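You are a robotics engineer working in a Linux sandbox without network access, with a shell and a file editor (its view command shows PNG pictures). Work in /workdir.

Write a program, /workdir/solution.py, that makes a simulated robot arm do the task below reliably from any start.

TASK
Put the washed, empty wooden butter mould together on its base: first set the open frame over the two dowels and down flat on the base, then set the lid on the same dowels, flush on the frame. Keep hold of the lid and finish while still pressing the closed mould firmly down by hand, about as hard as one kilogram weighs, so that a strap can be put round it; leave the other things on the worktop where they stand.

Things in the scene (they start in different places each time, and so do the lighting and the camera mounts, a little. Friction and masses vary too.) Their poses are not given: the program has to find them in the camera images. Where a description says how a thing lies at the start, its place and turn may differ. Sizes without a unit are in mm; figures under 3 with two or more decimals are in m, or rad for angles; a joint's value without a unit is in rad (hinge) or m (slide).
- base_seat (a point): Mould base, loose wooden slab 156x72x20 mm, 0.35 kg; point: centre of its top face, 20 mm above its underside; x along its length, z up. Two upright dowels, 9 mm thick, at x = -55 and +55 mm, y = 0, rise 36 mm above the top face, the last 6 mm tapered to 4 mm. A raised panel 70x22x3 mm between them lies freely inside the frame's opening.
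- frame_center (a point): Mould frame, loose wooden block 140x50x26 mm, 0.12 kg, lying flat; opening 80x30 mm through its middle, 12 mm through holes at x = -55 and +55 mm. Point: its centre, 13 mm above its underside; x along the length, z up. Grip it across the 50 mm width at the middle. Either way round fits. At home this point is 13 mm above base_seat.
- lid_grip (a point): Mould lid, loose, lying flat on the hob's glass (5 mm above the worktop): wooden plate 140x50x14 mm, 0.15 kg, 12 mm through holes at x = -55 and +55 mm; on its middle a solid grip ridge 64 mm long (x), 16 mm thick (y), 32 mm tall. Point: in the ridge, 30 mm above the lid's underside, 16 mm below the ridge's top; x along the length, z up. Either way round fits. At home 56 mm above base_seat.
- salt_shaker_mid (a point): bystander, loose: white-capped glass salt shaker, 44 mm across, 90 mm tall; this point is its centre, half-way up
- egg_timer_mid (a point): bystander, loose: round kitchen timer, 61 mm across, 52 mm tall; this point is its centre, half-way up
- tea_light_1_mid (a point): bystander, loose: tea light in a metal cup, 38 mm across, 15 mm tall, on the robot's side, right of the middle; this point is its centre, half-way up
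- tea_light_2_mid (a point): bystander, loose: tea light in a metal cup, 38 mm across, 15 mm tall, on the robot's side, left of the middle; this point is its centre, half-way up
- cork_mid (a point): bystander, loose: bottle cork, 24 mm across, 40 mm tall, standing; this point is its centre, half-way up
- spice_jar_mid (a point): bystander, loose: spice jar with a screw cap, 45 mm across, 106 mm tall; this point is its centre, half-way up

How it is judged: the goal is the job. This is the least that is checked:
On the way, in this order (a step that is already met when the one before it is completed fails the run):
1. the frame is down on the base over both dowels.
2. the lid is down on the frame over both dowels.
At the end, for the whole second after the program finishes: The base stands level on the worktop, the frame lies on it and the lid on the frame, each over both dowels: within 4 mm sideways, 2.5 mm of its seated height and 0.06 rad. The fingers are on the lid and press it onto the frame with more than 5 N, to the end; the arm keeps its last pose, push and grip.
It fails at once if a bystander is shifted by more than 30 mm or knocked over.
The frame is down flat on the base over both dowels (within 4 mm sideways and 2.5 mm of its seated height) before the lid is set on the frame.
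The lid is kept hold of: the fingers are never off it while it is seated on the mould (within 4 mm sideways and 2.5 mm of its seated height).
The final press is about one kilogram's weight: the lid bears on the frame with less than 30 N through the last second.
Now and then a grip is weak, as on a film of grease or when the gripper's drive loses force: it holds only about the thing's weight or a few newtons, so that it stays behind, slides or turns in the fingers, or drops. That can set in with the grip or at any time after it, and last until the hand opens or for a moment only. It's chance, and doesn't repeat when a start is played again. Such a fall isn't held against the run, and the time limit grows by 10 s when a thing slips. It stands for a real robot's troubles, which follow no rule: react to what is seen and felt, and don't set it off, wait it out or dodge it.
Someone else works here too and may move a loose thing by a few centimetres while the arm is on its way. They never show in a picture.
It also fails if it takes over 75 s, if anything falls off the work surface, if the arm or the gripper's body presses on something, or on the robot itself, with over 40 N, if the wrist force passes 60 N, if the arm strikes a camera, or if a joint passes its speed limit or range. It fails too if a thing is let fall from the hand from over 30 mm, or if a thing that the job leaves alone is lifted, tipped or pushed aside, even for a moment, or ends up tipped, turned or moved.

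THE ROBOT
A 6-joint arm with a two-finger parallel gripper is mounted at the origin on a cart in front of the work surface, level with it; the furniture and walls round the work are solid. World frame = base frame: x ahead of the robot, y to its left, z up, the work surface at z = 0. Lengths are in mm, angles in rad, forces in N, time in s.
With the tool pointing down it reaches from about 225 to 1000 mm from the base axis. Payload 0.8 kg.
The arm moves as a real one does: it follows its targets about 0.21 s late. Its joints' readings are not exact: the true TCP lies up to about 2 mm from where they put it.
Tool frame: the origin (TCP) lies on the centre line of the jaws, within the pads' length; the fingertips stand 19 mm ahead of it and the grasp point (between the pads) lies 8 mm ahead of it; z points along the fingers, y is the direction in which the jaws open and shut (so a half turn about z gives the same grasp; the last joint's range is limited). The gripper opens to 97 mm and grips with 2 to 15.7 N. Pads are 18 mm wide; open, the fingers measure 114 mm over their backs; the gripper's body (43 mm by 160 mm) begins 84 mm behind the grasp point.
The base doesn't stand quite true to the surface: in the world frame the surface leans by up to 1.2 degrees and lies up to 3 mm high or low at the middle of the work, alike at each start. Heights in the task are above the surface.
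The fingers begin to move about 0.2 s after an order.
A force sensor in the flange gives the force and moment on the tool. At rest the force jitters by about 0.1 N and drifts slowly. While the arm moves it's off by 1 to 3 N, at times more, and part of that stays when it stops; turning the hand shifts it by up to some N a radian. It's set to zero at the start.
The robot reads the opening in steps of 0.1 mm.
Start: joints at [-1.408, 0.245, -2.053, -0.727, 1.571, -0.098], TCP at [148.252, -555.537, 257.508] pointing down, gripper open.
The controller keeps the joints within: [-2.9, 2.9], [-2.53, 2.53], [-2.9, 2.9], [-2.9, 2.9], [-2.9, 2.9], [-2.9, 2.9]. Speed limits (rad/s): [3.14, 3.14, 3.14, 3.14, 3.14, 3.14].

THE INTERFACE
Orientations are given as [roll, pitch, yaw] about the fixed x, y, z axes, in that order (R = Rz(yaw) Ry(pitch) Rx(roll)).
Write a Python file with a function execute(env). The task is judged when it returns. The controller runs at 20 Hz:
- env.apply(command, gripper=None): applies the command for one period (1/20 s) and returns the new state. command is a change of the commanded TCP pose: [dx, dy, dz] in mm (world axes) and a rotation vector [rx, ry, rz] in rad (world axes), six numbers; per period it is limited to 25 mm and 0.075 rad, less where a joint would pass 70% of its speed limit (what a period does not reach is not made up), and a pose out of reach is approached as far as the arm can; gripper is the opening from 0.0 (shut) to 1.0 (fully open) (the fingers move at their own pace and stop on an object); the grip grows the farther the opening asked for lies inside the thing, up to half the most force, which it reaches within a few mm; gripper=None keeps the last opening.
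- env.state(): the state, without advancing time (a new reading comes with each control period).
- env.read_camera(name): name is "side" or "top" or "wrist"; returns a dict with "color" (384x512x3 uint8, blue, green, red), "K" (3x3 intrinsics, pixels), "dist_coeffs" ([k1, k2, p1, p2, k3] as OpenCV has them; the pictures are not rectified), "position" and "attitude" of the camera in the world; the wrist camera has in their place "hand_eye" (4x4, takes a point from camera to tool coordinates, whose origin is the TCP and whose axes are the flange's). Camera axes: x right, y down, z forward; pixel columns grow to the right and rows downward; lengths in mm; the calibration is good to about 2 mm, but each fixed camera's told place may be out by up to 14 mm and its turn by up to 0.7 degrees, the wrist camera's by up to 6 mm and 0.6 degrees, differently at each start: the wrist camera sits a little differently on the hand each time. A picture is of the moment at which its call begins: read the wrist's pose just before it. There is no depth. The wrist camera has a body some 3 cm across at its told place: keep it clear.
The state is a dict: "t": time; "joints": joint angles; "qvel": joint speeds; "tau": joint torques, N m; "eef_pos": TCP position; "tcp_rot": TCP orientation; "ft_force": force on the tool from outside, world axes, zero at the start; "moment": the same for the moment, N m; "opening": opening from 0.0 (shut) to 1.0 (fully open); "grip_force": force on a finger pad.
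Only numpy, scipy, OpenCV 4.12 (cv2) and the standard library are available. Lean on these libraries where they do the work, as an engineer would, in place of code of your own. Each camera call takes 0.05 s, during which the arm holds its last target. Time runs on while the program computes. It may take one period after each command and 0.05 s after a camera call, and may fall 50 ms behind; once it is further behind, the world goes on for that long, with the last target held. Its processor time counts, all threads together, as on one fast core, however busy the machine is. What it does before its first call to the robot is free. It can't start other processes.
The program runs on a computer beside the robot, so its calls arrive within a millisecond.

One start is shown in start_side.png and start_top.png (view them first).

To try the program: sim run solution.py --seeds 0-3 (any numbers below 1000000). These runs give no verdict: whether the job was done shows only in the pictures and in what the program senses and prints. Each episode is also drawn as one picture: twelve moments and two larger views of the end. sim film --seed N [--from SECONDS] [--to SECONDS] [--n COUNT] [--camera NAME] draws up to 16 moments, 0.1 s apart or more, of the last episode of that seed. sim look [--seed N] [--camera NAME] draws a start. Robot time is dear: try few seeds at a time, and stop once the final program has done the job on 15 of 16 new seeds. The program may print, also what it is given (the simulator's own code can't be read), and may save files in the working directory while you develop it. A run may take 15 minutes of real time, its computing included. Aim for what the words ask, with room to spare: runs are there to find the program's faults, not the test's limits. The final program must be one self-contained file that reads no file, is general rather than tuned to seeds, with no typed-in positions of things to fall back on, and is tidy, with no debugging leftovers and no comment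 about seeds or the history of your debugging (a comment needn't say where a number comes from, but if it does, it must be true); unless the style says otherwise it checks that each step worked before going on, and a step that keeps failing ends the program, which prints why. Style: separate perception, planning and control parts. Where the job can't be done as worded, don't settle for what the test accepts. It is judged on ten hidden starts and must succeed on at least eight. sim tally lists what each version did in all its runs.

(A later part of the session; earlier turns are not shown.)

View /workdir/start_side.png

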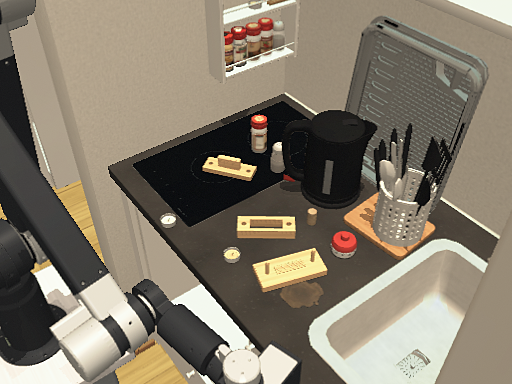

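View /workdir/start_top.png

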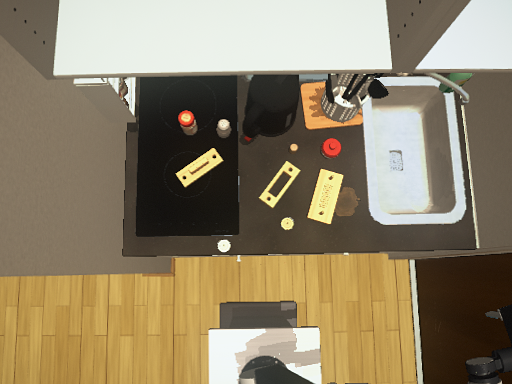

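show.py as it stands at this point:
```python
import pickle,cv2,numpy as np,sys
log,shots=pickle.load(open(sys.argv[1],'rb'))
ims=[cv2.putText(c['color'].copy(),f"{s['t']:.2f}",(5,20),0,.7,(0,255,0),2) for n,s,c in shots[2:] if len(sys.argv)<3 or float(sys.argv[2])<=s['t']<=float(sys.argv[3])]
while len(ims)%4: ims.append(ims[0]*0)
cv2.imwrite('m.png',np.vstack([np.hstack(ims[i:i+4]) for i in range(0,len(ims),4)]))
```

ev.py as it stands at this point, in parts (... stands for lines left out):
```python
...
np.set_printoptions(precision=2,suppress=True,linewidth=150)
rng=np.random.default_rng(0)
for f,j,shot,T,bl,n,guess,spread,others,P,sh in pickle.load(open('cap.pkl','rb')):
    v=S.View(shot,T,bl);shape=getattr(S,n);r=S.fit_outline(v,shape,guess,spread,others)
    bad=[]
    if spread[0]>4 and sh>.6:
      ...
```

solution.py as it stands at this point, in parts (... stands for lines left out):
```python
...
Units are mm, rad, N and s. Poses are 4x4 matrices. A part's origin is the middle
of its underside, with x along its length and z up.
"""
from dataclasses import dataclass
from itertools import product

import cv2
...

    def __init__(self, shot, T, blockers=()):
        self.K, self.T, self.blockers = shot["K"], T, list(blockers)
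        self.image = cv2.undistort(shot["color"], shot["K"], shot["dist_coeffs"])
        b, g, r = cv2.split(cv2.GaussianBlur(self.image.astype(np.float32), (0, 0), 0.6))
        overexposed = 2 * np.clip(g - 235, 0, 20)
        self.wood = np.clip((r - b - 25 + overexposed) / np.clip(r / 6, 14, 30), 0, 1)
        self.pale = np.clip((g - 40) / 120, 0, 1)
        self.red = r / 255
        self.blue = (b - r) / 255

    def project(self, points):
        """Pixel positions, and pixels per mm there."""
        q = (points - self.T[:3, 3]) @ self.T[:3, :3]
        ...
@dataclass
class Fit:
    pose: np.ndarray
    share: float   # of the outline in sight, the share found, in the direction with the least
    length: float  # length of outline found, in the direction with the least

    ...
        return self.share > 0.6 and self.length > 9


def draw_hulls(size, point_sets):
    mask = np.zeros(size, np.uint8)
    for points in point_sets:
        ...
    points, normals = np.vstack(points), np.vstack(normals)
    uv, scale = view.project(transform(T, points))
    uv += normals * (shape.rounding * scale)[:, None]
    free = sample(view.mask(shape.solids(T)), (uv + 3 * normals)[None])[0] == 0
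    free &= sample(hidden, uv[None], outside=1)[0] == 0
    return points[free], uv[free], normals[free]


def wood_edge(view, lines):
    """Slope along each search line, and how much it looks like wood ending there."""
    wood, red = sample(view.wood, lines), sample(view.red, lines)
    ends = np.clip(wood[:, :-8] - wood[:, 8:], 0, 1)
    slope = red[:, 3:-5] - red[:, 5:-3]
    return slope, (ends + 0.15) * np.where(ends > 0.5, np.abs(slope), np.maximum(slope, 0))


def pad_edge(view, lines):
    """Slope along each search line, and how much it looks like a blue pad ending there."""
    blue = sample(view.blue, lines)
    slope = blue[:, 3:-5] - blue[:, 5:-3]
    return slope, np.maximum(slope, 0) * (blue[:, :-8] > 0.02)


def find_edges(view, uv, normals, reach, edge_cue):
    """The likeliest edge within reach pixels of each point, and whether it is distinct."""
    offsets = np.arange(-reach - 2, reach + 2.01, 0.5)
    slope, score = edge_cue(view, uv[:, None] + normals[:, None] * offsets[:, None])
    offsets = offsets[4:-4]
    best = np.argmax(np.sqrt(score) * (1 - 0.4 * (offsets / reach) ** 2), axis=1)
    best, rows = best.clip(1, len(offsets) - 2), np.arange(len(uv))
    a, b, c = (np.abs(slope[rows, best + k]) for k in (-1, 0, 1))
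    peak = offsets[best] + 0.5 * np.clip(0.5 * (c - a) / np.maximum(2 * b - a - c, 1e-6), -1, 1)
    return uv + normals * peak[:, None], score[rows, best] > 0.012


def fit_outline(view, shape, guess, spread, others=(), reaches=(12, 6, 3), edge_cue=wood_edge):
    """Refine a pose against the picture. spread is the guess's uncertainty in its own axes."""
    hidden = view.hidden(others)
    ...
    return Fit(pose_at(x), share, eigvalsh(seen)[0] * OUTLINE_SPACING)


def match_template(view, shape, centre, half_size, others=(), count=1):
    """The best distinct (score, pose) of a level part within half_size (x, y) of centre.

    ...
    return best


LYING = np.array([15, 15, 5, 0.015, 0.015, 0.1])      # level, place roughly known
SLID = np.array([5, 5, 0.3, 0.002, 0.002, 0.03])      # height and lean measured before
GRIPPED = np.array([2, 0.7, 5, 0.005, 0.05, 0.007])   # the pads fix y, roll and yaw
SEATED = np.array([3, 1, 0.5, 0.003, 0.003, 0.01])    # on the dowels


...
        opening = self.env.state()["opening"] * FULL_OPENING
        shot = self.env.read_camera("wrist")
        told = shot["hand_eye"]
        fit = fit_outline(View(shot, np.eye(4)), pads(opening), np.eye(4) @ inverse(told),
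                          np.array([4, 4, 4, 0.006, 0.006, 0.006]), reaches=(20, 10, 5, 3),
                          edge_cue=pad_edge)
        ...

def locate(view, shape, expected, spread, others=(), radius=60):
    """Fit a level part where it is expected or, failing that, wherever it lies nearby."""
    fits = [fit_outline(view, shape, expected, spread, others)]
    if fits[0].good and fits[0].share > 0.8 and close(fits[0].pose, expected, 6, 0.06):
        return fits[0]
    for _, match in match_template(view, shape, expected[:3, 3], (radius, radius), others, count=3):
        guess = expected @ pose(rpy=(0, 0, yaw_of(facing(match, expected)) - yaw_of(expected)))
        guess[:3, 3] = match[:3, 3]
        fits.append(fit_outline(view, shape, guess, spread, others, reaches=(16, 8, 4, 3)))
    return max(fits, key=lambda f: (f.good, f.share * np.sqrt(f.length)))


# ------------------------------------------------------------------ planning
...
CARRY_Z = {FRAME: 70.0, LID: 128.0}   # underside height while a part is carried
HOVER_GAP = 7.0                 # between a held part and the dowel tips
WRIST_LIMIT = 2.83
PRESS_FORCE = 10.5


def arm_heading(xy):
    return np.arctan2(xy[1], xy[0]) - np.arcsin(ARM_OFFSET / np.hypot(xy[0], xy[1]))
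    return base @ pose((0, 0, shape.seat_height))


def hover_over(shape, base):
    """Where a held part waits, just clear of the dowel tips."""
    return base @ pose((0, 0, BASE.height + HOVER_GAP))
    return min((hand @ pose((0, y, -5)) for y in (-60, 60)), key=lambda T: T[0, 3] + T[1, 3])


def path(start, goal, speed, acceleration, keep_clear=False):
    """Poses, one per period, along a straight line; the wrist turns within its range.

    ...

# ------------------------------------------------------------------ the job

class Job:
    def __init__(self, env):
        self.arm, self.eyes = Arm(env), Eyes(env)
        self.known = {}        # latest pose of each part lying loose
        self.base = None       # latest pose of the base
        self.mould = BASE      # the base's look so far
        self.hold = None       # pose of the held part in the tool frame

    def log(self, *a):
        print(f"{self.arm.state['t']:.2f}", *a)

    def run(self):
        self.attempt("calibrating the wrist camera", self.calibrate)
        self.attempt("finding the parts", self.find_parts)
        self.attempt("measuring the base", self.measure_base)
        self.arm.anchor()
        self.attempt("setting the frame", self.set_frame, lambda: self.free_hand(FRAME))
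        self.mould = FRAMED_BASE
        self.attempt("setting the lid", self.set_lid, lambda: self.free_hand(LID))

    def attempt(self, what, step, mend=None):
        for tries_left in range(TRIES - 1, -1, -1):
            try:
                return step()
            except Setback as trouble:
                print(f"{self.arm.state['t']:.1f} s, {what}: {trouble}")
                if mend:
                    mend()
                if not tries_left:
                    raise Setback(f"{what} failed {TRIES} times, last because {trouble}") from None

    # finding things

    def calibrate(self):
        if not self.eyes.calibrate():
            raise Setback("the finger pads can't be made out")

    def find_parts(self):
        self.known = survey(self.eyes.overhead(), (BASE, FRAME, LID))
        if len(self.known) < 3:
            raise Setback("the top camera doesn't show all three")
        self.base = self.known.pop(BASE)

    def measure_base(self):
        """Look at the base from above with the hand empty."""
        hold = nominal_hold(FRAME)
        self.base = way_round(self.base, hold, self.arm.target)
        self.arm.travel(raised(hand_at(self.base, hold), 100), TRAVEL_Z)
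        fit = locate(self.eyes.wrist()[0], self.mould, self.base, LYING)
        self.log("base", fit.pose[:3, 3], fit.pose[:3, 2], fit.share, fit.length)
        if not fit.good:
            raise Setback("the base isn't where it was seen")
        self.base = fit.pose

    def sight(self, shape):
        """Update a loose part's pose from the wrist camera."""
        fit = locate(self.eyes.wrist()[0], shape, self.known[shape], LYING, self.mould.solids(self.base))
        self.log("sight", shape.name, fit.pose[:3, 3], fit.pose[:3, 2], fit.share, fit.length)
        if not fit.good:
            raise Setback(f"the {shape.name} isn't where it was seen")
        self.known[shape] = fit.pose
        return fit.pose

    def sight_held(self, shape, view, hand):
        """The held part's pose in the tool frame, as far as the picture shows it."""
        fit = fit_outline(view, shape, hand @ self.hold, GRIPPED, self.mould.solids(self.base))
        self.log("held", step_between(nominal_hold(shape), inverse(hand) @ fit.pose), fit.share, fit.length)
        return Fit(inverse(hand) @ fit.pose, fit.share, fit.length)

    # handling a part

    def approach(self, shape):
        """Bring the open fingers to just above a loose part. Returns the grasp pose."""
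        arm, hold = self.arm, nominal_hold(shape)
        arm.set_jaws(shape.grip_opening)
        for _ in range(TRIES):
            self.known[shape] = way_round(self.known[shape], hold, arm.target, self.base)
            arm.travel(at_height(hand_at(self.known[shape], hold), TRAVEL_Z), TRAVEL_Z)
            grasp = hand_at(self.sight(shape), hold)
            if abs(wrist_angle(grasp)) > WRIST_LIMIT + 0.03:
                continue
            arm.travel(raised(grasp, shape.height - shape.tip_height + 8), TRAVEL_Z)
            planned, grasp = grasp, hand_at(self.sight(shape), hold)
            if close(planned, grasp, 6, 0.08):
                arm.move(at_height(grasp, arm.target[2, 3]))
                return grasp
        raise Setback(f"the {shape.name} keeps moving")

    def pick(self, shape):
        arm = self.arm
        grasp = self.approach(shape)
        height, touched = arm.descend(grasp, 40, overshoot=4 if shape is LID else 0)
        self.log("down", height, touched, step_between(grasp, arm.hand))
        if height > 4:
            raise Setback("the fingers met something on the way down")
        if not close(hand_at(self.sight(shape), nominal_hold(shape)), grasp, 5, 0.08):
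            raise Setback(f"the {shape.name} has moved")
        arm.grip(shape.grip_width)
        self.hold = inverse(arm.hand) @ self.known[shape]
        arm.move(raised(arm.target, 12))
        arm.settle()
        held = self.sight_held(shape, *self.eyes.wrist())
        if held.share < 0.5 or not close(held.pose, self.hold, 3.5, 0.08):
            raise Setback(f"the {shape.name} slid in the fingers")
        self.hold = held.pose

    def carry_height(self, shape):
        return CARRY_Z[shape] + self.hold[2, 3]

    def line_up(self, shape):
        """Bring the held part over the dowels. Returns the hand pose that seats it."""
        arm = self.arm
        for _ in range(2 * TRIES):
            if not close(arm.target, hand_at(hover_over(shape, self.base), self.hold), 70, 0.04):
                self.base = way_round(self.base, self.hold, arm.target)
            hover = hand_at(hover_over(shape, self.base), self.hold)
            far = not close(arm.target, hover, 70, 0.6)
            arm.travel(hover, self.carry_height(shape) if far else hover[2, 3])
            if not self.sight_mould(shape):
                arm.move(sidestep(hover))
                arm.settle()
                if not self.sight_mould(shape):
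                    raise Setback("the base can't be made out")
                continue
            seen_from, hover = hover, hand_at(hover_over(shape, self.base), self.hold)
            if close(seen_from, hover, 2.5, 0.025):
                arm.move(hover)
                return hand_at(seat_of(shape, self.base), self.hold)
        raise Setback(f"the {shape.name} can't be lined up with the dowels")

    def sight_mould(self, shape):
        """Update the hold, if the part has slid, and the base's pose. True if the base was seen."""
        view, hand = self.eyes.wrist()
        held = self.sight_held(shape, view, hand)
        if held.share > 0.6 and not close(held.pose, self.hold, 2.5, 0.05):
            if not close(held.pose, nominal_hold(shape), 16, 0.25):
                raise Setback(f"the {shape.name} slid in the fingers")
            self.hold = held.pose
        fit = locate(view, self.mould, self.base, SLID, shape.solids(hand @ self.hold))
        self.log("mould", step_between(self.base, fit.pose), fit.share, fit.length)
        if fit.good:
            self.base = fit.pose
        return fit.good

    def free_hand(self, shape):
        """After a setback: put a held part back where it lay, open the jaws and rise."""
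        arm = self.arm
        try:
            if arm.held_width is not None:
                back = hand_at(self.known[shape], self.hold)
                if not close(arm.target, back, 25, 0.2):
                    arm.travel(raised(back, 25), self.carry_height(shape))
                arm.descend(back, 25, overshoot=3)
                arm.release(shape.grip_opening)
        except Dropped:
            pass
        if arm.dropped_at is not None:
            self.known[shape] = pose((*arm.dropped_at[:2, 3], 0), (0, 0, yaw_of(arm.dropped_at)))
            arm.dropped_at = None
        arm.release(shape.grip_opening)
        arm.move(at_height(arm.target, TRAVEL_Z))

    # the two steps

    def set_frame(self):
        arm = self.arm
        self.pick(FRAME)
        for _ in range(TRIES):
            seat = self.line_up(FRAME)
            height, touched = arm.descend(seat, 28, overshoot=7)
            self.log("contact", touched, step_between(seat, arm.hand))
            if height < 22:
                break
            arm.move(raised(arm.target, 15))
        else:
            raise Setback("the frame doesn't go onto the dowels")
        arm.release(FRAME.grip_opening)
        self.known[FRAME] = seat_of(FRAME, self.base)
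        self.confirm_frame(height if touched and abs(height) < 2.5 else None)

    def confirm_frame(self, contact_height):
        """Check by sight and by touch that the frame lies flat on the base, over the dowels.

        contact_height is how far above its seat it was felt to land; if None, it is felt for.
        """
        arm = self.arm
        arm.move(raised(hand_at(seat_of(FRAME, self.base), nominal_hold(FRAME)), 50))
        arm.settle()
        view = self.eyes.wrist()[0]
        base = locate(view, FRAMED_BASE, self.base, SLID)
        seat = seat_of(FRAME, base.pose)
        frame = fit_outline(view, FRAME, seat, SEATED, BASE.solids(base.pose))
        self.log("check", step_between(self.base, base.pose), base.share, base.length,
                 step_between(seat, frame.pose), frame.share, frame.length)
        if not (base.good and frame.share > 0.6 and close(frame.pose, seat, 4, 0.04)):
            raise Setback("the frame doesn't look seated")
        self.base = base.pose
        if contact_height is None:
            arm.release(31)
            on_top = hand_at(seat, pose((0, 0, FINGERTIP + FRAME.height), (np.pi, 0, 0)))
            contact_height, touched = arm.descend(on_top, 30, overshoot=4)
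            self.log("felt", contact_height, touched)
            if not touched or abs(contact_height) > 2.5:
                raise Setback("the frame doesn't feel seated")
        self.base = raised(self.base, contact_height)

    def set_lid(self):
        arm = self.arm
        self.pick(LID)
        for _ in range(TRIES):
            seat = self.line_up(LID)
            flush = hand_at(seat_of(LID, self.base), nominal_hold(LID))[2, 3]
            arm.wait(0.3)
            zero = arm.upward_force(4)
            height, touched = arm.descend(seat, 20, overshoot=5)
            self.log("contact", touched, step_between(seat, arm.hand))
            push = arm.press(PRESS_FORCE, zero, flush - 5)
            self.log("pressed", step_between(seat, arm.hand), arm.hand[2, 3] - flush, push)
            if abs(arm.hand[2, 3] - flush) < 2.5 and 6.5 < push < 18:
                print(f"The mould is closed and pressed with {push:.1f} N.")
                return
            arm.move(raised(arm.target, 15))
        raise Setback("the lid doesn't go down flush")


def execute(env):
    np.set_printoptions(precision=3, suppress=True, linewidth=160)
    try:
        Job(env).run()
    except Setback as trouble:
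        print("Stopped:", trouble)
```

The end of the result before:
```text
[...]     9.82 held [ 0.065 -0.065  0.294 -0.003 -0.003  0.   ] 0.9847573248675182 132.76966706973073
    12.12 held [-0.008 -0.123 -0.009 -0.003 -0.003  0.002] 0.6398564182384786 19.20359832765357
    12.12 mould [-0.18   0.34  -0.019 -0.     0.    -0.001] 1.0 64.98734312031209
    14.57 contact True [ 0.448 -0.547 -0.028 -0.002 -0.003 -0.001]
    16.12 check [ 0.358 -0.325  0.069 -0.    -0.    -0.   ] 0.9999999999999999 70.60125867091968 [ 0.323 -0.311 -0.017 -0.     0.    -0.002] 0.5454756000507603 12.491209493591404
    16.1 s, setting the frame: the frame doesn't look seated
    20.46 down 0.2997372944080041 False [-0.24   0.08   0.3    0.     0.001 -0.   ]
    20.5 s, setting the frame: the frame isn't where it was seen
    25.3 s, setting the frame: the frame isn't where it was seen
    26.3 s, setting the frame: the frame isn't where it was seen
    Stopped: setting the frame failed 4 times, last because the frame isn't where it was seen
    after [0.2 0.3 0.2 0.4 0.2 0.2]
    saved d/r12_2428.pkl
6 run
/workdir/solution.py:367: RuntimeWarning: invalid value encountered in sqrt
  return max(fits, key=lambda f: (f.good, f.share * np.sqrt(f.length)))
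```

```bash
cd /workdir; python3 show.py d/r12_2428.pkl; python3 - <<'E'
import pickle,cv2,numpy as np
o=[]
for f in('d/r11_2396.pkl','d/r0_2047.pkl'):
    log,shots=pickle.load(open(f,'rb'));im=shots[0][2]['color'];o.append(cv2.resize(im[220:384,100:480],None,fx=3,fy=3,interpolation=0));print(im[310,140:185:3].tolist())
cv2.imwrite('m2.png',np.vstack(o))
E
```

View /workdir/m.png

View /workdir/m2.png

```text
[[60, 69, 71], [63, 68, 69], [65, 70, 72], [56, 63, 67], [56, 64, 67], [62, 63, 53], [59, 57, 50], [89, 86, 69], [54, 50, 42], [68, 67, 57], [87, 86, 71], [85, 82, 70], [80, 79, 65], [62, 116, 151], [65, 115, 148]]
[[65, 61, 49], [64, 63, 51], [85, 80, 66], [96, 92, 72], [72, 70, 55], [56, 53, 46], [59, 54, 42], [65, 67, 54], [77, 70, 58], [61, 125, 176], [62, 119, 169], [62, 121, 170], [61, 121, 170], [61, 120, 171], [62, 123, 173]]
```

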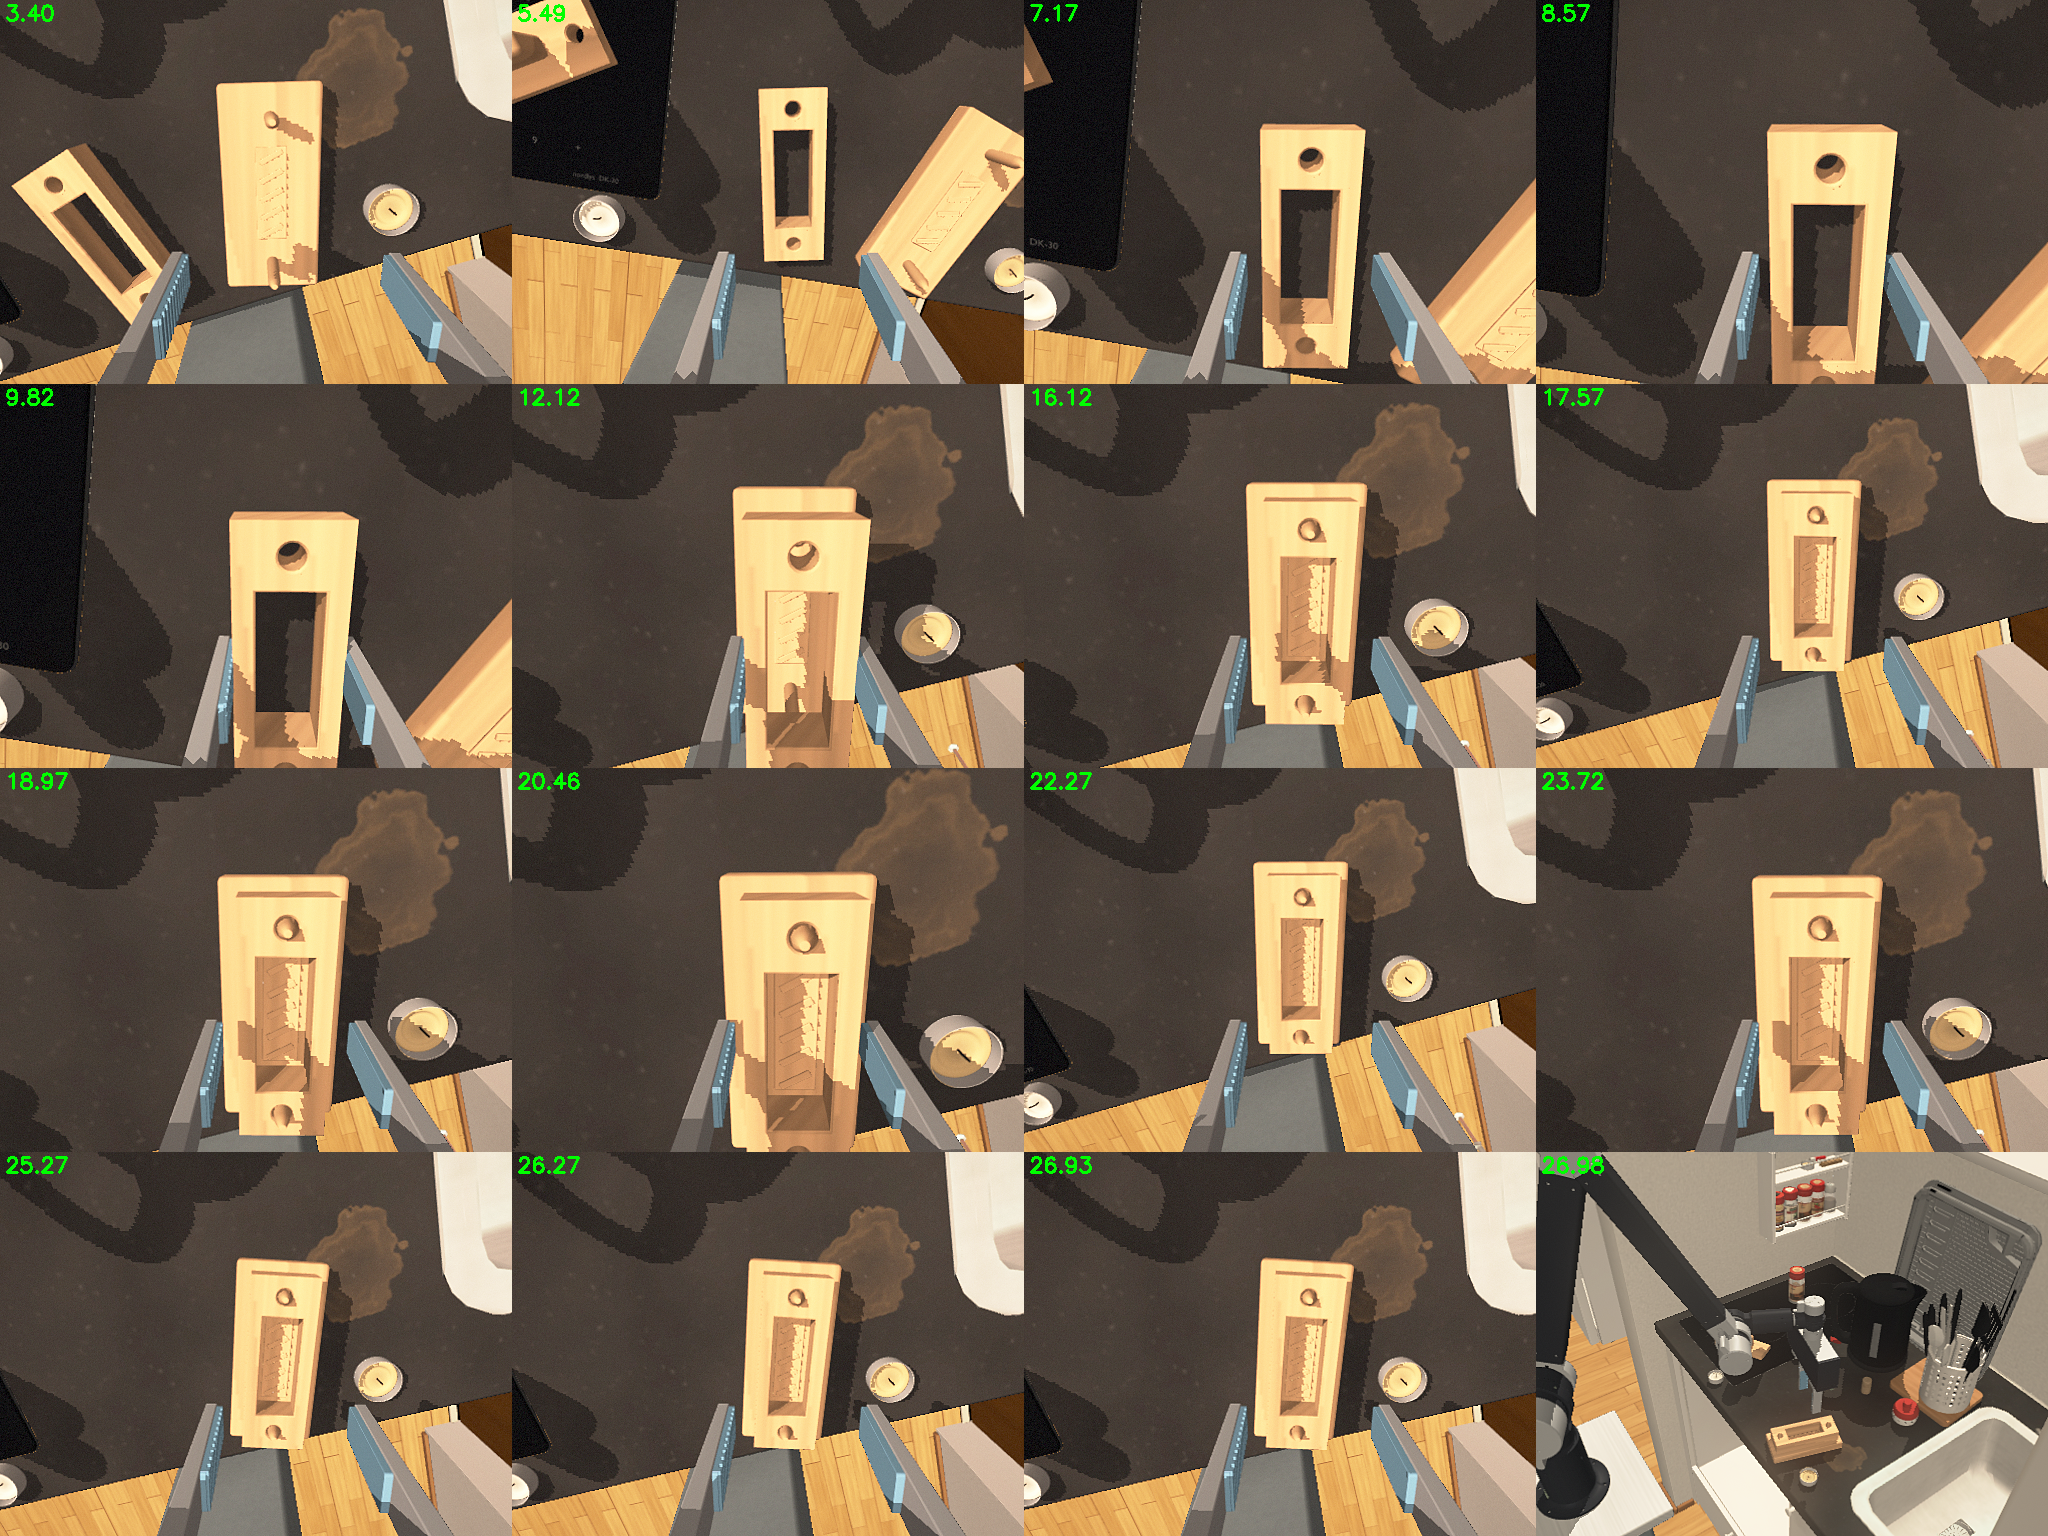

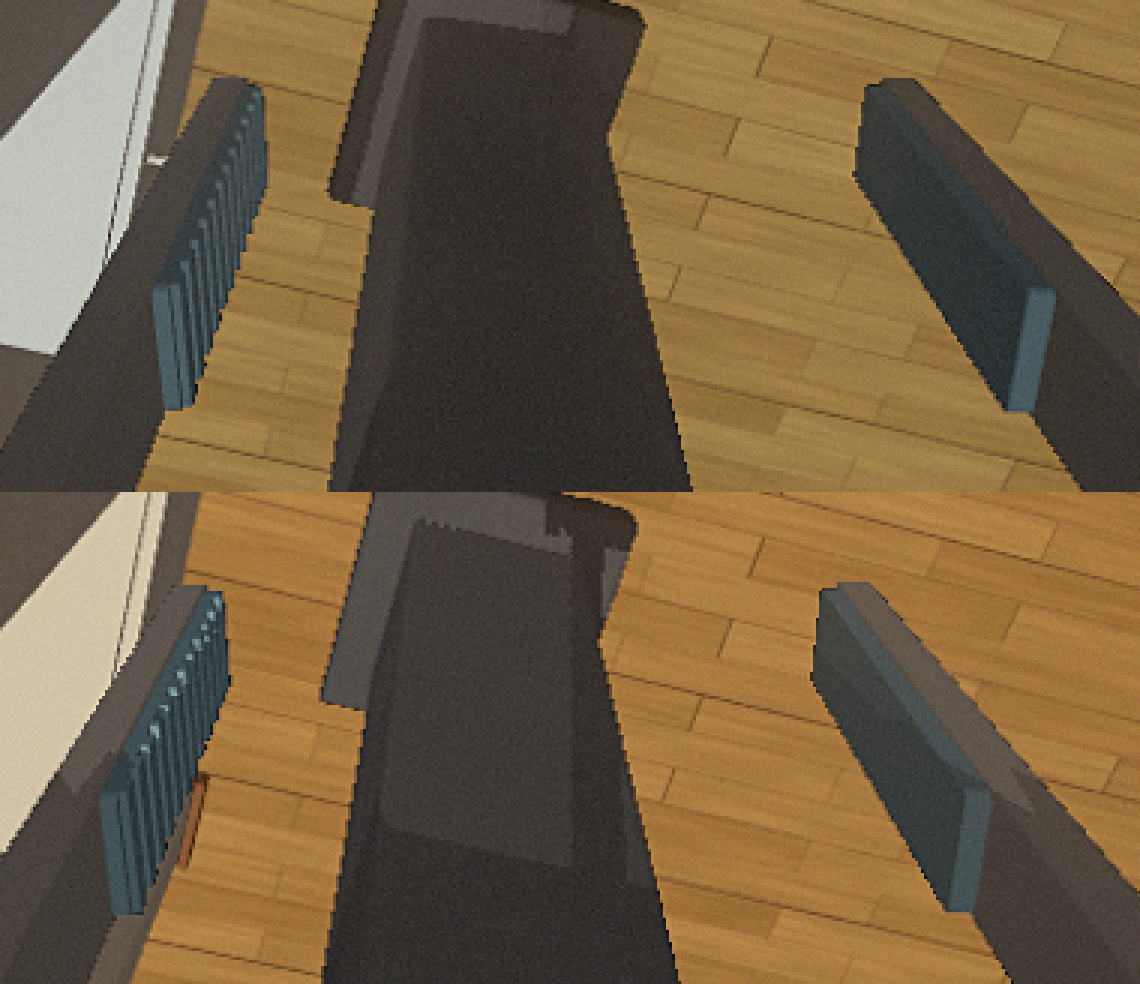

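```bash
cd /workdir; python3 - <<'E'
s=open('solution.py').read()
def rep(a,b,n=1):
    global s
    assert s.count(a)==n,(a,s.count(a))
    s=s.replace(a,b)
def span(a,b,new):
    global s
    i=s.index(a);j=s.index(b,i);s=s[:i]+new+s[j:]
span("        self.image = cv2","    def project",'''        image = cv2.undistort(shot["color"], shot["K"], shot["dist_coeffs"])
        self.colour = cv2.GaussianBlur(image.astype(np.float32), (0, 0), 0.6)
        b, g, r = cv2.split(self.colour)
        overexposed = 2 * np.clip(g - 235, 0, 20)
        self.wood = np.clip((r - b - 25 + overexposed) / np.clip(r / 6, 14, 30), 0, 1)
        self.pale = np.clip((g - 40) / 120, 0, 1)

''')
span("    share: float ","def draw_hulls",'''    share: float    # share of the outline in sight that was found, in the worst direction
    length: float   # length of outline found, in the worst direction
    support: float  # length found less length missed

    @property
    def good(self):
        return self.share > 0.45 and self.length > 9


''')
span("def wood_edge","def find_edges",'''def wood_edge(view, lines):
    """Contrast along each search line, and how much it looks like wood ending there."""
    wood, colour = sample(view.wood, lines), sample(view.colour, lines)
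    ends = np.clip(wood[:, :-8] - wood[:, 8:], 0, 1)
    change = colour[:, 3:-5] - colour[:, 5:-3]
    contrast = np.linalg.norm(change, axis=2) / 1.5
    return contrast, (ends + 0.15) * contrast * ((ends > 0.5) | (change.sum(axis=2) > 0))


def pad_edge(view, lines):
    """Contrast along each search line, and how much it looks like a blue pad ending there."""
    colour = sample(view.colour, lines)
    blue = colour[..., 0] - colour[..., 2]
    contrast = np.maximum(blue[:, 3:-5] - blue[:, 5:-3], 0)
    return contrast, contrast * (blue[:, :-8] > 1)


''')
rep("    slope, score = edge_cue","    contrast, score = edge_cue")
rep("(np.abs(slope[rows, best + k]) for","(contrast[rows, best + k] for")
rep("score[rows, best] > 0.012","score[rows, best] > 3")
span("def fit_outline","def match_template",'''def fit_outline(views, shape, guess, spread, others=(), reaches=(12, 6, 3), edge_cue=wood_edge):
    """Refine a pose against pictures. spread is the guess's uncertainty in its own axes."""
    hidden = [view.hidden(others) for view in views]
    x = np.zeros(6)

    def pose_at(x):
        return guess @ nudged(np.eye(4), x * spread)

    def misses(x):
        T, out = pose_at(x), []
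        for view, points, found, normals in edges:
            uv, scale = view.project(transform(T, points))
            out.append(((uv - found) * normals).sum(axis=1) + shape.rounding * scale)
        return np.concatenate(out)

    def residuals(x):
        miss = misses(x) * 6 / reach
        return np.r_[np.sign(miss) * np.sqrt(np.log1p(miss ** 2) * reach / 6), x]

    for reach in reaches:
        edges, expected = [], np.zeros((2, 2))
        for view, mask in zip(views, hidden):
            points, uv, normals = outline(view, shape, pose_at(x), mask)
            if len(points) >= 8:
                expected += normals.T @ normals
                found, distinct = find_edges(view, uv, normals, reach, edge_cue)
                edges.append((view, points[distinct], found[distinct], normals[distinct]))
        if not edges:
            return Fit(guess, 1.0, 0.0, 0.0)
        x = least_squares(residuals, x, method="lm", max_nfev=70, xtol=1e-3, ftol=1e-3).x
    hits = np.vstack([normals for *_, normals in edges])[np.abs(misses(x)) < 1.2]
    seen = hits.T @ hits
    share = eigvalsh(seen + np.eye(2), expected + np.eye(2))[0] if abs(x[2]) < 4 else 0.0
    return Fit(pose_at(x), share, max(eigvalsh(seen)[0], 0) * OUTLINE_SPACING,
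               (2 * len(hits) - expected.trace()) * OUTLINE_SPACING)


''')
rep("    free = sample(view.mask","    if not len(points):\n        return points, uv, normals\n    free = sample(view.mask")
rep("SEATED = np.array([3, 1, 0.5, 0.003, 0.003, 0.01])    # on the dowels","FALLEN = np.array([10, 10, 10, 0.15, 0.15, 0.1])      # may lean on something")
rep("LYING = np.array([15, 15, 5, 0.015, 0.015, 0.1]) ","LYING = np.array([15, 15, 4, 0.015, 0.015, 0.1]) ")
rep("fit_outline(View(shot, np.eye(4)), pads(opening), np.eye(4) @ inverse(told),","fit_outline([View(shot, np.eye(4))], pads(opening), inverse(told),")
rep("fit_outline(view, shape, expected","fit_outline([view], shape, expected")
rep("fit_outline(view, shape, guess, spread, others, reaches=(16","fit_outline([view], shape, guess, spread, others, reaches=(16")
rep("key=lambda f: (f.good, f.share * np.sqrt(f.length)))\n",'''key=lambda f: (f.good, f.support))


def locate_fallen(views, shape, near, seat, others):
    """Fit a part that fell close to near: it may lie level, lean on the mould or be on its seat."""
    guesses = [seat]
    camera = views[0].T[:3, 3]
    rests = [(0, 0, 0), (24, 0, 0), (55, 0, 0)] + [
        (z, s * roll, s * pitch) for s in (-1, 1)
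        for z, roll, pitch in ((15, 0, 0.25), (40, 0, 0.35), (12, 0.4, 0), (35, 0.6, 0))]
    for _, match in match_template(views[0], shape, near, (110, 110), others, count=3):
        for z, roll, pitch in rests:
            place = match[:3, 3] + (camera - match[:3, 3]) * z / camera[2]
            guesses.append(pose(place, (roll, pitch, yaw_of(match))))
    fits = [fit_outline(views, shape, guess, FALLEN, others, reaches=(16, 6, 3)) for guess in guesses]
    best = max(fits, key=lambda f: f.support)
    return fit_outline(views, shape, best.pose, FALLEN, others, reaches=(6, 3))


def covered(view, shape, T, others):
    """Whether there is wood wherever the part, at T, should stand out from the others."""
    inside = cv2.erode(view.mask(shape.solids(T)), np.ones((7, 7), np.uint8)) > view.hidden(others)
    return not inside.any() or view.wood[inside].mean() > 0.8
''')
rep('''def path(start''','''def lookouts(hand):
    """Two hand poses, either side of this one, for a stereo look at what lies below it."""
    level = pose((*hand[:2, 3], TRAVEL_Z), (np.pi, 0, yaw_of(hand)))
    sides = [level @ pose((0, y, 0)) for y in (-95, 95)]
    return [nudged(T, np.r_[-overreach(T), 0, 0, 0, 0]) for T in sides]


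def path(start''')
rep("PRESS_FORCE = 10.5\n","PRESS_FORCE = 10.5\nPARKED = pose((330, -380, 200), (np.pi, 0, -1.0))   # out of the top camera's way\n")
span("class Job:","def execute",'''class Job:
    def __init__(self, env):
        self.arm, self.eyes = Arm(env), Eyes(env)
        self.base = None       # latest pose of the base
        self.mould = BASE      # what the base looks like so far
        self.lying = {}        # where each part last lay on the worktop
        self.lost_near = None  # where to look for a part that has gone astray
        self.hold = None       # pose of the held part in the tool frame

    def log(self, *a):
        print(f"{self.arm.state['t']:.2f}", *a)

    def run(self):
        self.attempt("calibrating the wrist camera", self.calibrate)
        self.attempt("finding the parts", self.find_parts, self.park)
        self.arm.anchor()
        self.attempt("setting the frame", self.set_frame, lambda: self.free_hand(FRAME))
        self.mould = FRAMED_BASE
        self.attempt("setting the lid", self.set_lid, lambda: self.free_hand(LID))

    def attempt(self, what, step, mend=lambda: None):
        for _ in range(TRIES):
            try:
                return step()
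            except Setback as trouble:
                print(f"{self.arm.state['t']:.1f} s, {what}: {trouble}")
                reason = trouble
                mend()
        raise Setback(f"{what} failed {TRIES} times, last because {reason}")

    # finding things

    def calibrate(self):
        if not self.eyes.calibrate():
            raise Setback("the finger pads can't be made out")

    def park(self):
        self.arm.travel(PARKED, TRAVEL_Z)

    def find_parts(self):
        """Find all three from overhead, then measure the base with the wrist camera."""
        self.lying = survey(self.eyes.overhead(), (BASE, FRAME, LID))
        if len(self.lying) < 3:
            raise Setback("the top camera doesn't show all three")
        hold = nominal_hold(FRAME)
        base = way_round(self.lying.pop(BASE), hold, self.arm.target)
        self.arm.travel(raised(hand_at(base, hold), 100), TRAVEL_Z)
        fit = locate(self.eyes.wrist()[0], BASE, base, LYING)
        self.log("base", fit.pose[:3, 3], fit.pose[:3, 2], fit.share, fit.length)
        if not fit.good:
            raise Setback("the base isn't where it was seen")
        self.base = fit.pose

    def sight(self, shape):
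        """Update a lying part's pose from the wrist camera."""
        fit = locate(self.eyes.wrist()[0], shape, self.lying[shape], LYING, self.mould.solids(self.base))
        self.log("sight", shape.name, fit.pose[:3, 3], fit.pose[:3, 2], fit.share, fit.length)
        if not fit.good:
            self.lost_near = self.arm.hand
            raise Setback(f"the {shape.name} isn't where it was seen")
        self.lying[shape] = fit.pose
        return fit.pose

    def sight_held(self, shape, view, hand):
        """The held part's pose in the tool frame, as far as the picture shows it."""
        fit = fit_outline([view], shape, hand @ self.hold, GRIPPED, self.mould.solids(self.base))
        self.log("held", step_between(nominal_hold(shape), inverse(hand) @ fit.pose), fit.share, fit.length)
        return replace(fit, pose=inverse(hand) @ fit.pose)

    def sight_mould(self, shape):
        """Update the hold, if the part has slid, and the base's pose. True if the base was seen."""
        view, hand = self.eyes.wrist()
        held = self.sight_held(shape, view, hand)
        if held.share > 0.5 and not close(held.pose, self.hold, 2.5, 0.05):
            self.hold = held.pose
            if not close(held.pose, nominal_hold(shape), 16, 0.25):
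                raise Setback(f"the {shape.name} slid in the fingers")
        fit = locate(view, self.mould, self.base, SLID, shape.solids(hand @ self.hold))
        self.log("mould", step_between(self.base, fit.pose), fit.share, fit.length)
        if fit.good:
            self.base = fit.pose
        return fit.good

    def search(self, shape):
        """Find a part that has gone astray: first near where it went, then from overhead."""
        views = []
        self.arm.set_jaws(FULL_OPENING)
        for lookout in lookouts(self.lost_near):
            self.arm.travel(lookout, TRAVEL_Z)
            views.append(self.eyes.wrist()[0])
        base = fit_outline(views, self.mould, self.base, SLID, reaches=(16, 8, 4, 3))
        if base.good:
            self.base = base.pose
        mould = self.mould.solids(self.base)
        fit = locate_fallen(views, shape, np.r_[self.lost_near[:2, 3], 0], seat_of(shape, self.base), mould)
        self.log("fallen", base.share, fit.pose[:3, 3], fit.pose[:3, 2], fit.share, fit.length, fit.support)
        if fit.support > 40 and fit.share > 0.45:
            return fit.pose
        self.park()
        found = survey(self.eyes.overhead(), (shape,), mould)
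        if not found:
            raise Setback(f"the {shape.name} can't be found")
        return found[shape]

    # handling a part

    def approach(self, shape):
        """Bring the open fingers to just above a lying part. Returns the grasp pose."""
        arm, hold = self.arm, nominal_hold(shape)
        arm.set_jaws(shape.grip_opening)
        for _ in range(TRIES):
            self.lying[shape] = way_round(self.lying[shape], hold, arm.target, self.base)
            arm.travel(at_height(hand_at(self.lying[shape], hold), TRAVEL_Z), TRAVEL_Z)
            grasp = hand_at(self.sight(shape), hold)
            if abs(wrist_angle(grasp)) > WRIST_LIMIT + 0.03:
                continue
            arm.travel(before_grasp(shape, grasp), TRAVEL_Z)
            planned, grasp = grasp, hand_at(self.sight(shape), hold)
            if close(planned, grasp, 6, 0.08):
                arm.move(before_grasp(shape, grasp))
                return grasp
        raise Setback(f"the {shape.name} keeps moving")

    def pick(self, shape):
        """Grip a lying part, lift it a little and measure how it is held."""
        arm = self.arm
        grasp = self.approach(shape)
        height, touched = arm.descend(grasp, 40, overshoot=4 if shape is LID else 0)
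        self.log("down", height, touched, step_between(grasp, arm.hand))
        if height > 4:
            raise Setback("the fingers met something on the way down")
        if not close(hand_at(self.sight(shape), nominal_hold(shape)), grasp, 5, 0.08):
            raise Setback(f"the {shape.name} has moved")
        arm.grip(shape.grip_width)
        self.hold = inverse(arm.hand) @ self.lying[shape]
        arm.move(raised(arm.target, 12))
        arm.settle()
        held = self.sight_held(shape, *self.eyes.wrist())
        if held.share < 0.4 or not close(held.pose, self.hold, 3.5, 0.08):
            raise Setback(f"the {shape.name} slid in the fingers")
        self.hold = held.pose

    def carry_height(self, shape):
        return CARRY_Z[shape] + self.hold[2, 3]

    def line_up(self, shape):
        """Bring the held part over the dowels. Returns the hand pose that seats it."""
        arm = self.arm
        for _ in range(2 * TRIES):
            self.base = way_round(self.base, self.hold, arm.target)
            hover = hand_at(hover_over(self.base), self.hold)
            far = not close(arm.target, hover, 80, 0.6)
            arm.travel(hover, self.carry_height(shape) if far else hover[2, 3])
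            if not self.sight_mould(shape):
                arm.move(sidestep(hover))
                arm.settle()
                if not self.sight_mould(shape):
                    raise Setback("the base can't be made out")
                continue
            seen_from, hover = hover, hand_at(hover_over(self.base), self.hold)
            if close(seen_from, hover, 2.5, 0.025):
                arm.move(hover)
                return hand_at(seat_of(shape, self.base), self.hold)
        raise Setback(f"the {shape.name} can't be lined up with the dowels")

    def put_back(self, shape):
        """Set the held part down where it last lay, and let go."""
        arm = self.arm
        if close(arm.target, hand_at(self.lying[shape], self.hold), 25, 0.2):
            back = hand_at(self.lying[shape], self.hold)
        else:
            back = hand_at(way_round(self.lying[shape], self.hold, arm.target), self.hold)
            arm.travel(raised(back, 25), self.carry_height(shape) + 15)
        arm.descend(back, 25, overshoot=4)
        arm.release(shape.grip_opening)

    def free_hand(self, shape):
        """After a setback: leave the hand empty, open and up."""
        arm = self.arm
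        if arm.held_width is not None:
            with suppress(Dropped):
                self.put_back(shape)
        if arm.dropped_at is not None:
            self.lost_near, arm.dropped_at = arm.dropped_at, None
        arm.release(shape.grip_opening)
        arm.move(at_height(arm.target, TRAVEL_Z))

    def retrieve(self, shape, found):
        """Have a stray part lie level on the worktop again, lifting it off whatever it leans on."""
        arm, self.hold = self.arm, nominal_hold(shape)
        if found[2, 3] < self.base[2, 3] + 13 and found[2, 2] > np.cos(0.08):
            self.lying[shape] = found
            return
        if found[2, 2] < np.cos(0.75):
            raise Setback(f"the {shape.name} has toppled over")
        grasp = hand_at(way_round(found, self.hold, arm.target), self.hold)
        arm.set_jaws(shape.grip_opening + 4)
        arm.travel(before_grasp(shape, grasp), TRAVEL_Z)
        height, _ = arm.descend(grasp, 30)
        self.log("retrieve", height)
        if height > shape.height - shape.tip_height - 8:
            raise Setback("the fingers met something on the way down")
        arm.grip(shape.grip_width)
        self.hold = raised(self.hold, height)
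        self.put_back(shape)

    # the two steps

    def set_frame(self):
        arm = self.arm
        if self.lost_near is not None:
            found = self.search(FRAME)
            seat = seat_of(FRAME, self.base)
            if close(facing(found, seat), seat, 8, 0.12):
                return self.confirm_frame(None)
            self.retrieve(FRAME, found)
            self.lost_near = None
        self.pick(FRAME)
        for _ in range(TRIES):
            seat = self.line_up(FRAME)
            height, touched = arm.descend(seat, 28, overshoot=7)
            self.log("contact", touched, step_between(seat, arm.hand))
            if height < 22:
                arm.release(FRAME.grip_opening)
                return self.confirm_frame(height if touched and abs(height) < 2.5 else None)
            arm.move(raised(arm.target, 15))
        raise Setback("the frame doesn't go onto the dowels")

    def confirm_frame(self, landing):
        """Check by sight and by touch that the frame lies flat on the base, over the dowels.

        landing is how far above its seat it was felt to land; if None, the fingertips feel for it.
        """
        arm, hold = self.arm, nominal_hold(FRAME)
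        self.base = way_round(self.base, hold, arm.target)
        self.lost_near = above = raised(hand_at(seat_of(FRAME, self.base), hold), 50)
        arm.travel(above, above[2, 3] if close(arm.target, above, 60, 0.2) else TRAVEL_Z)
        view = self.eyes.wrist()[0]
        base = locate(view, FRAMED_BASE, self.base, SLID)
        seat = seat_of(FRAME, base.pose)
        self.log("check", step_between(self.base, base.pose), base.share, base.length)
        if not (base.good and covered(view, FRAME, seat, BASE.solids(base.pose))):
            raise Setback("the frame doesn't look seated")
        self.base = base.pose
        if landing is None:
            arm.release(31)
            on_top = hand_at(raised(seat, FRAME.height - FRAME.tip_height), hold)
            landing, touched = arm.descend(on_top, 30, overshoot=4)
            self.log("felt", landing, touched)
            if not touched or abs(landing) > 2.5:
                raise Setback("the frame doesn't feel seated")
        self.base, self.lost_near = raised(self.base, landing), None

    def set_lid(self):
        arm = self.arm
        if self.lost_near is not None:
            self.retrieve(LID, self.search(LID))
            self.lost_near = None
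        self.pick(LID)
        for _ in range(TRIES):
            seat = self.line_up(LID)
            # With a weak grip the fingers slide down the ridge until their tips are on the plate.
            lowest = hand_at(seat_of(LID, self.base), nominal_hold(LID))[2, 3]
            arm.wait(0.3)
            zero = arm.upward_force(4)
            height, touched = arm.descend(seat, 20, overshoot=5)
            self.log("contact", touched, step_between(seat, arm.hand))
            push = arm.press(PRESS_FORCE, zero, lowest - 5)
            self.log("pressed", step_between(seat, arm.hand), arm.hand[2, 3] - lowest, push)
            flush = lowest - 2.5 < arm.hand[2, 3] < max(seat[2, 3], lowest) + 2.5
            if flush and 6.5 < push < 18:
                print(f"The mould is closed and pressed with {push:.1f} N.")
                return
            arm.move(raised(arm.target, 15))
        raise Setback("the lid doesn't go down flush")


''')
rep("def hover_over(shape, base):",'''def before_grasp(shape, grasp):
    """The grasp pose drawn back until the fingertips are clear of the part."""
    return grasp @ pose((0, 0, shape.tip_height - shape.height - 8))


def hover_over(base):''')
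rep("from dataclasses import dataclass\n","from contextlib import suppress\nfrom dataclasses import dataclass, replace\n")
open('solution.py','w').write(s)
E
sed -i 's/S.fit_outline(v,/S.fit_outline([v],/' ev.py; python3 ev.py; python3 - <<'E'
import pickle,glob,numpy as np,solution as S
np.set_printoptions(precision=3,suppress=True,linewidth=150)
for f in sorted(glob.glob('d/r*.pkl')):
    sh=pickle.load(open(f,'rb'))[1][0]
    class E:
        def state(s): return sh[1]
        def read_camera(s,n): return sh[2]
    print(f,end=' ');S.Eyes(E()).calibrate()
E
```

```text
d/r3_2168.pkl 7 FRAME 0.55 0.59 [ 0.01 -0.03 -0.06] []
d/r3_2168.pkl 7 BASE 1.0 1.0 [-0.07  0.02 -0.01] [(False, 1.0, array([-12.14,  20.34,   0.  ,  -0.01])), (False, 1.0, array([-14.04,  42.75,   0.  ,  -0.06]))]
d/r3_2168.pkl 13 LID 0.84 1.0 [ 0.01 -0.06 -0.21] []
d/r4_2169.pkl 7 FRAME 0.82 1.0 [0.02 0.   0.03] []
d/r4_2169.pkl 12 LID 0.86 0.78 [-0.11 -0.06  0.04] []
d/r7_2172.pkl 4 FRAME 0.64 0.72 [-0.06 -0.01 -0.09] []
d/r7_2172.pkl 5 FRAME 0.57 0.86 [ 0.05 -0.02  0.04] []
d/r7_2172.pkl 6 FRAME 0.57 0.87 [ 0.03 -0.02 -0.03] []
d/r7_2172.pkl 7 FRAME 0.82 0.91 [0.03 0.02 0.05] []
d/r7_2172.pkl 18 LID 0.77 0.92 [ 0.08  0.2  -0.28] []
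d/r5_2201.pkl 3 FRAME 0.94 0.81 [-0.02 -0.05 -0.1 ] []
d/r5_2201.pkl 7 FRAME 0.8 0.83 [-0.01  0.01  0.06] []
d/r5_2201.pkl 11 LID 1.0 0.73 [-0.6  -0.47 -0.02] []
d/r6_2209.pkl 3 FRAME 0.72 0.72 [-0.04 -0.07 -0.26] []
d/r6_2209.pkl 7 FRAME 0.82 0.82 [ 0.    0.   -0.04] []
45 survey base 0.81 [ 440. -135.    0.] 1.31
survey lid 0.75 [461. 294.   0.] 1.66
survey frame 0.6 [590. -84.   0.] 2.53

d/r0_2047.pkl calib 0.8338779649285378 50.46995592398717 [  84.423  -12.524 -134.305] [ 2.807  3.528  1.886 -0.005  0.002  0.001]
d/r10_2395.pkl calib 0.917772617337773 55.86578923934923 [  84.422  -12.519 -134.306] [ 2.021  1.897  2.261  0.001  0.001 -0.005]
d/r11_2396.pkl calib 0.9078618812294618 55.80440279478867 [  84.428  -12.522 -134.306] [ 1.006 -2.639  2.83  -0.001 -0.003 -0.002]
d/r12_2428.pkl calib 1.0000000000000002 55.34512400901538 [  84.423  -12.518 -134.306] [ 5.297 -1.432 -0.918  0.003  0.002 -0.002]
d/r13_2425.pkl calib 0.9496752022185829 52.500097979557275 [  84.424  -12.526 -134.305] [ 4.255  2.889 -1.938 -0.008  0.001  0.001]
d/r1_2046.pkl calib 1.0000000000000002 56.43936143002634 [  84.423  -12.528 -134.304] [ 3.66  -3.258  2.755 -0.011  0.001  0.001]
d/r2_2170.pkl calib 0.9999999999999999 57.62031986380439 [  84.423  -12.524 -134.305] [-0.662 -0.371 -4.025 -0.005  0.003  0.004]
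d/r3_2168.pkl calib 0.9999999999999999 55.565901416388456 [  84.423  -12.519 -134.306] [ 5.021 -1.019  0.301  0.001  0.001 -0.004]
d/r4_2169.pkl calib 0.9999999999999998 59.72158083013257 [  84.422  -12.525 -134.305] [-0.138 -1.142  3.195 -0.007  0.003 -0.001]
d/r5_2201.pkl calib 1.0 59.20726035633177 [  84.422  -12.525 -134.305] [ 0.427 -2.631  5.217 -0.007  0.002  0.   ]
d/r6_2209.pkl calib 0.9670245115677802 58.79507234964451 [  84.421  -12.522 -134.305] [ 0.218  1.878  1.942 -0.002  0.005  0.005]
d/r7_2172.pkl calib 0.9999999999999999 62.63970825489022 [  84.423  -12.522 -134.306] [-3.616 -1.992 -1.883 -0.002  0.002 -0.005]
d/r8_2393.pkl calib 0.9999999999999999 62.63970825489022 [  84.423  -12.522 -134.306] [-3.616 -1.992 -1.883 -0.002  0.002 -0.005]
d/r9_2392.pkl calib 0.9999999999999999 57.62031986380439 [  84.423  -12.524 -134.305] [-0.662 -0.371 -4.025 -0.005  0.003  0.004]
```

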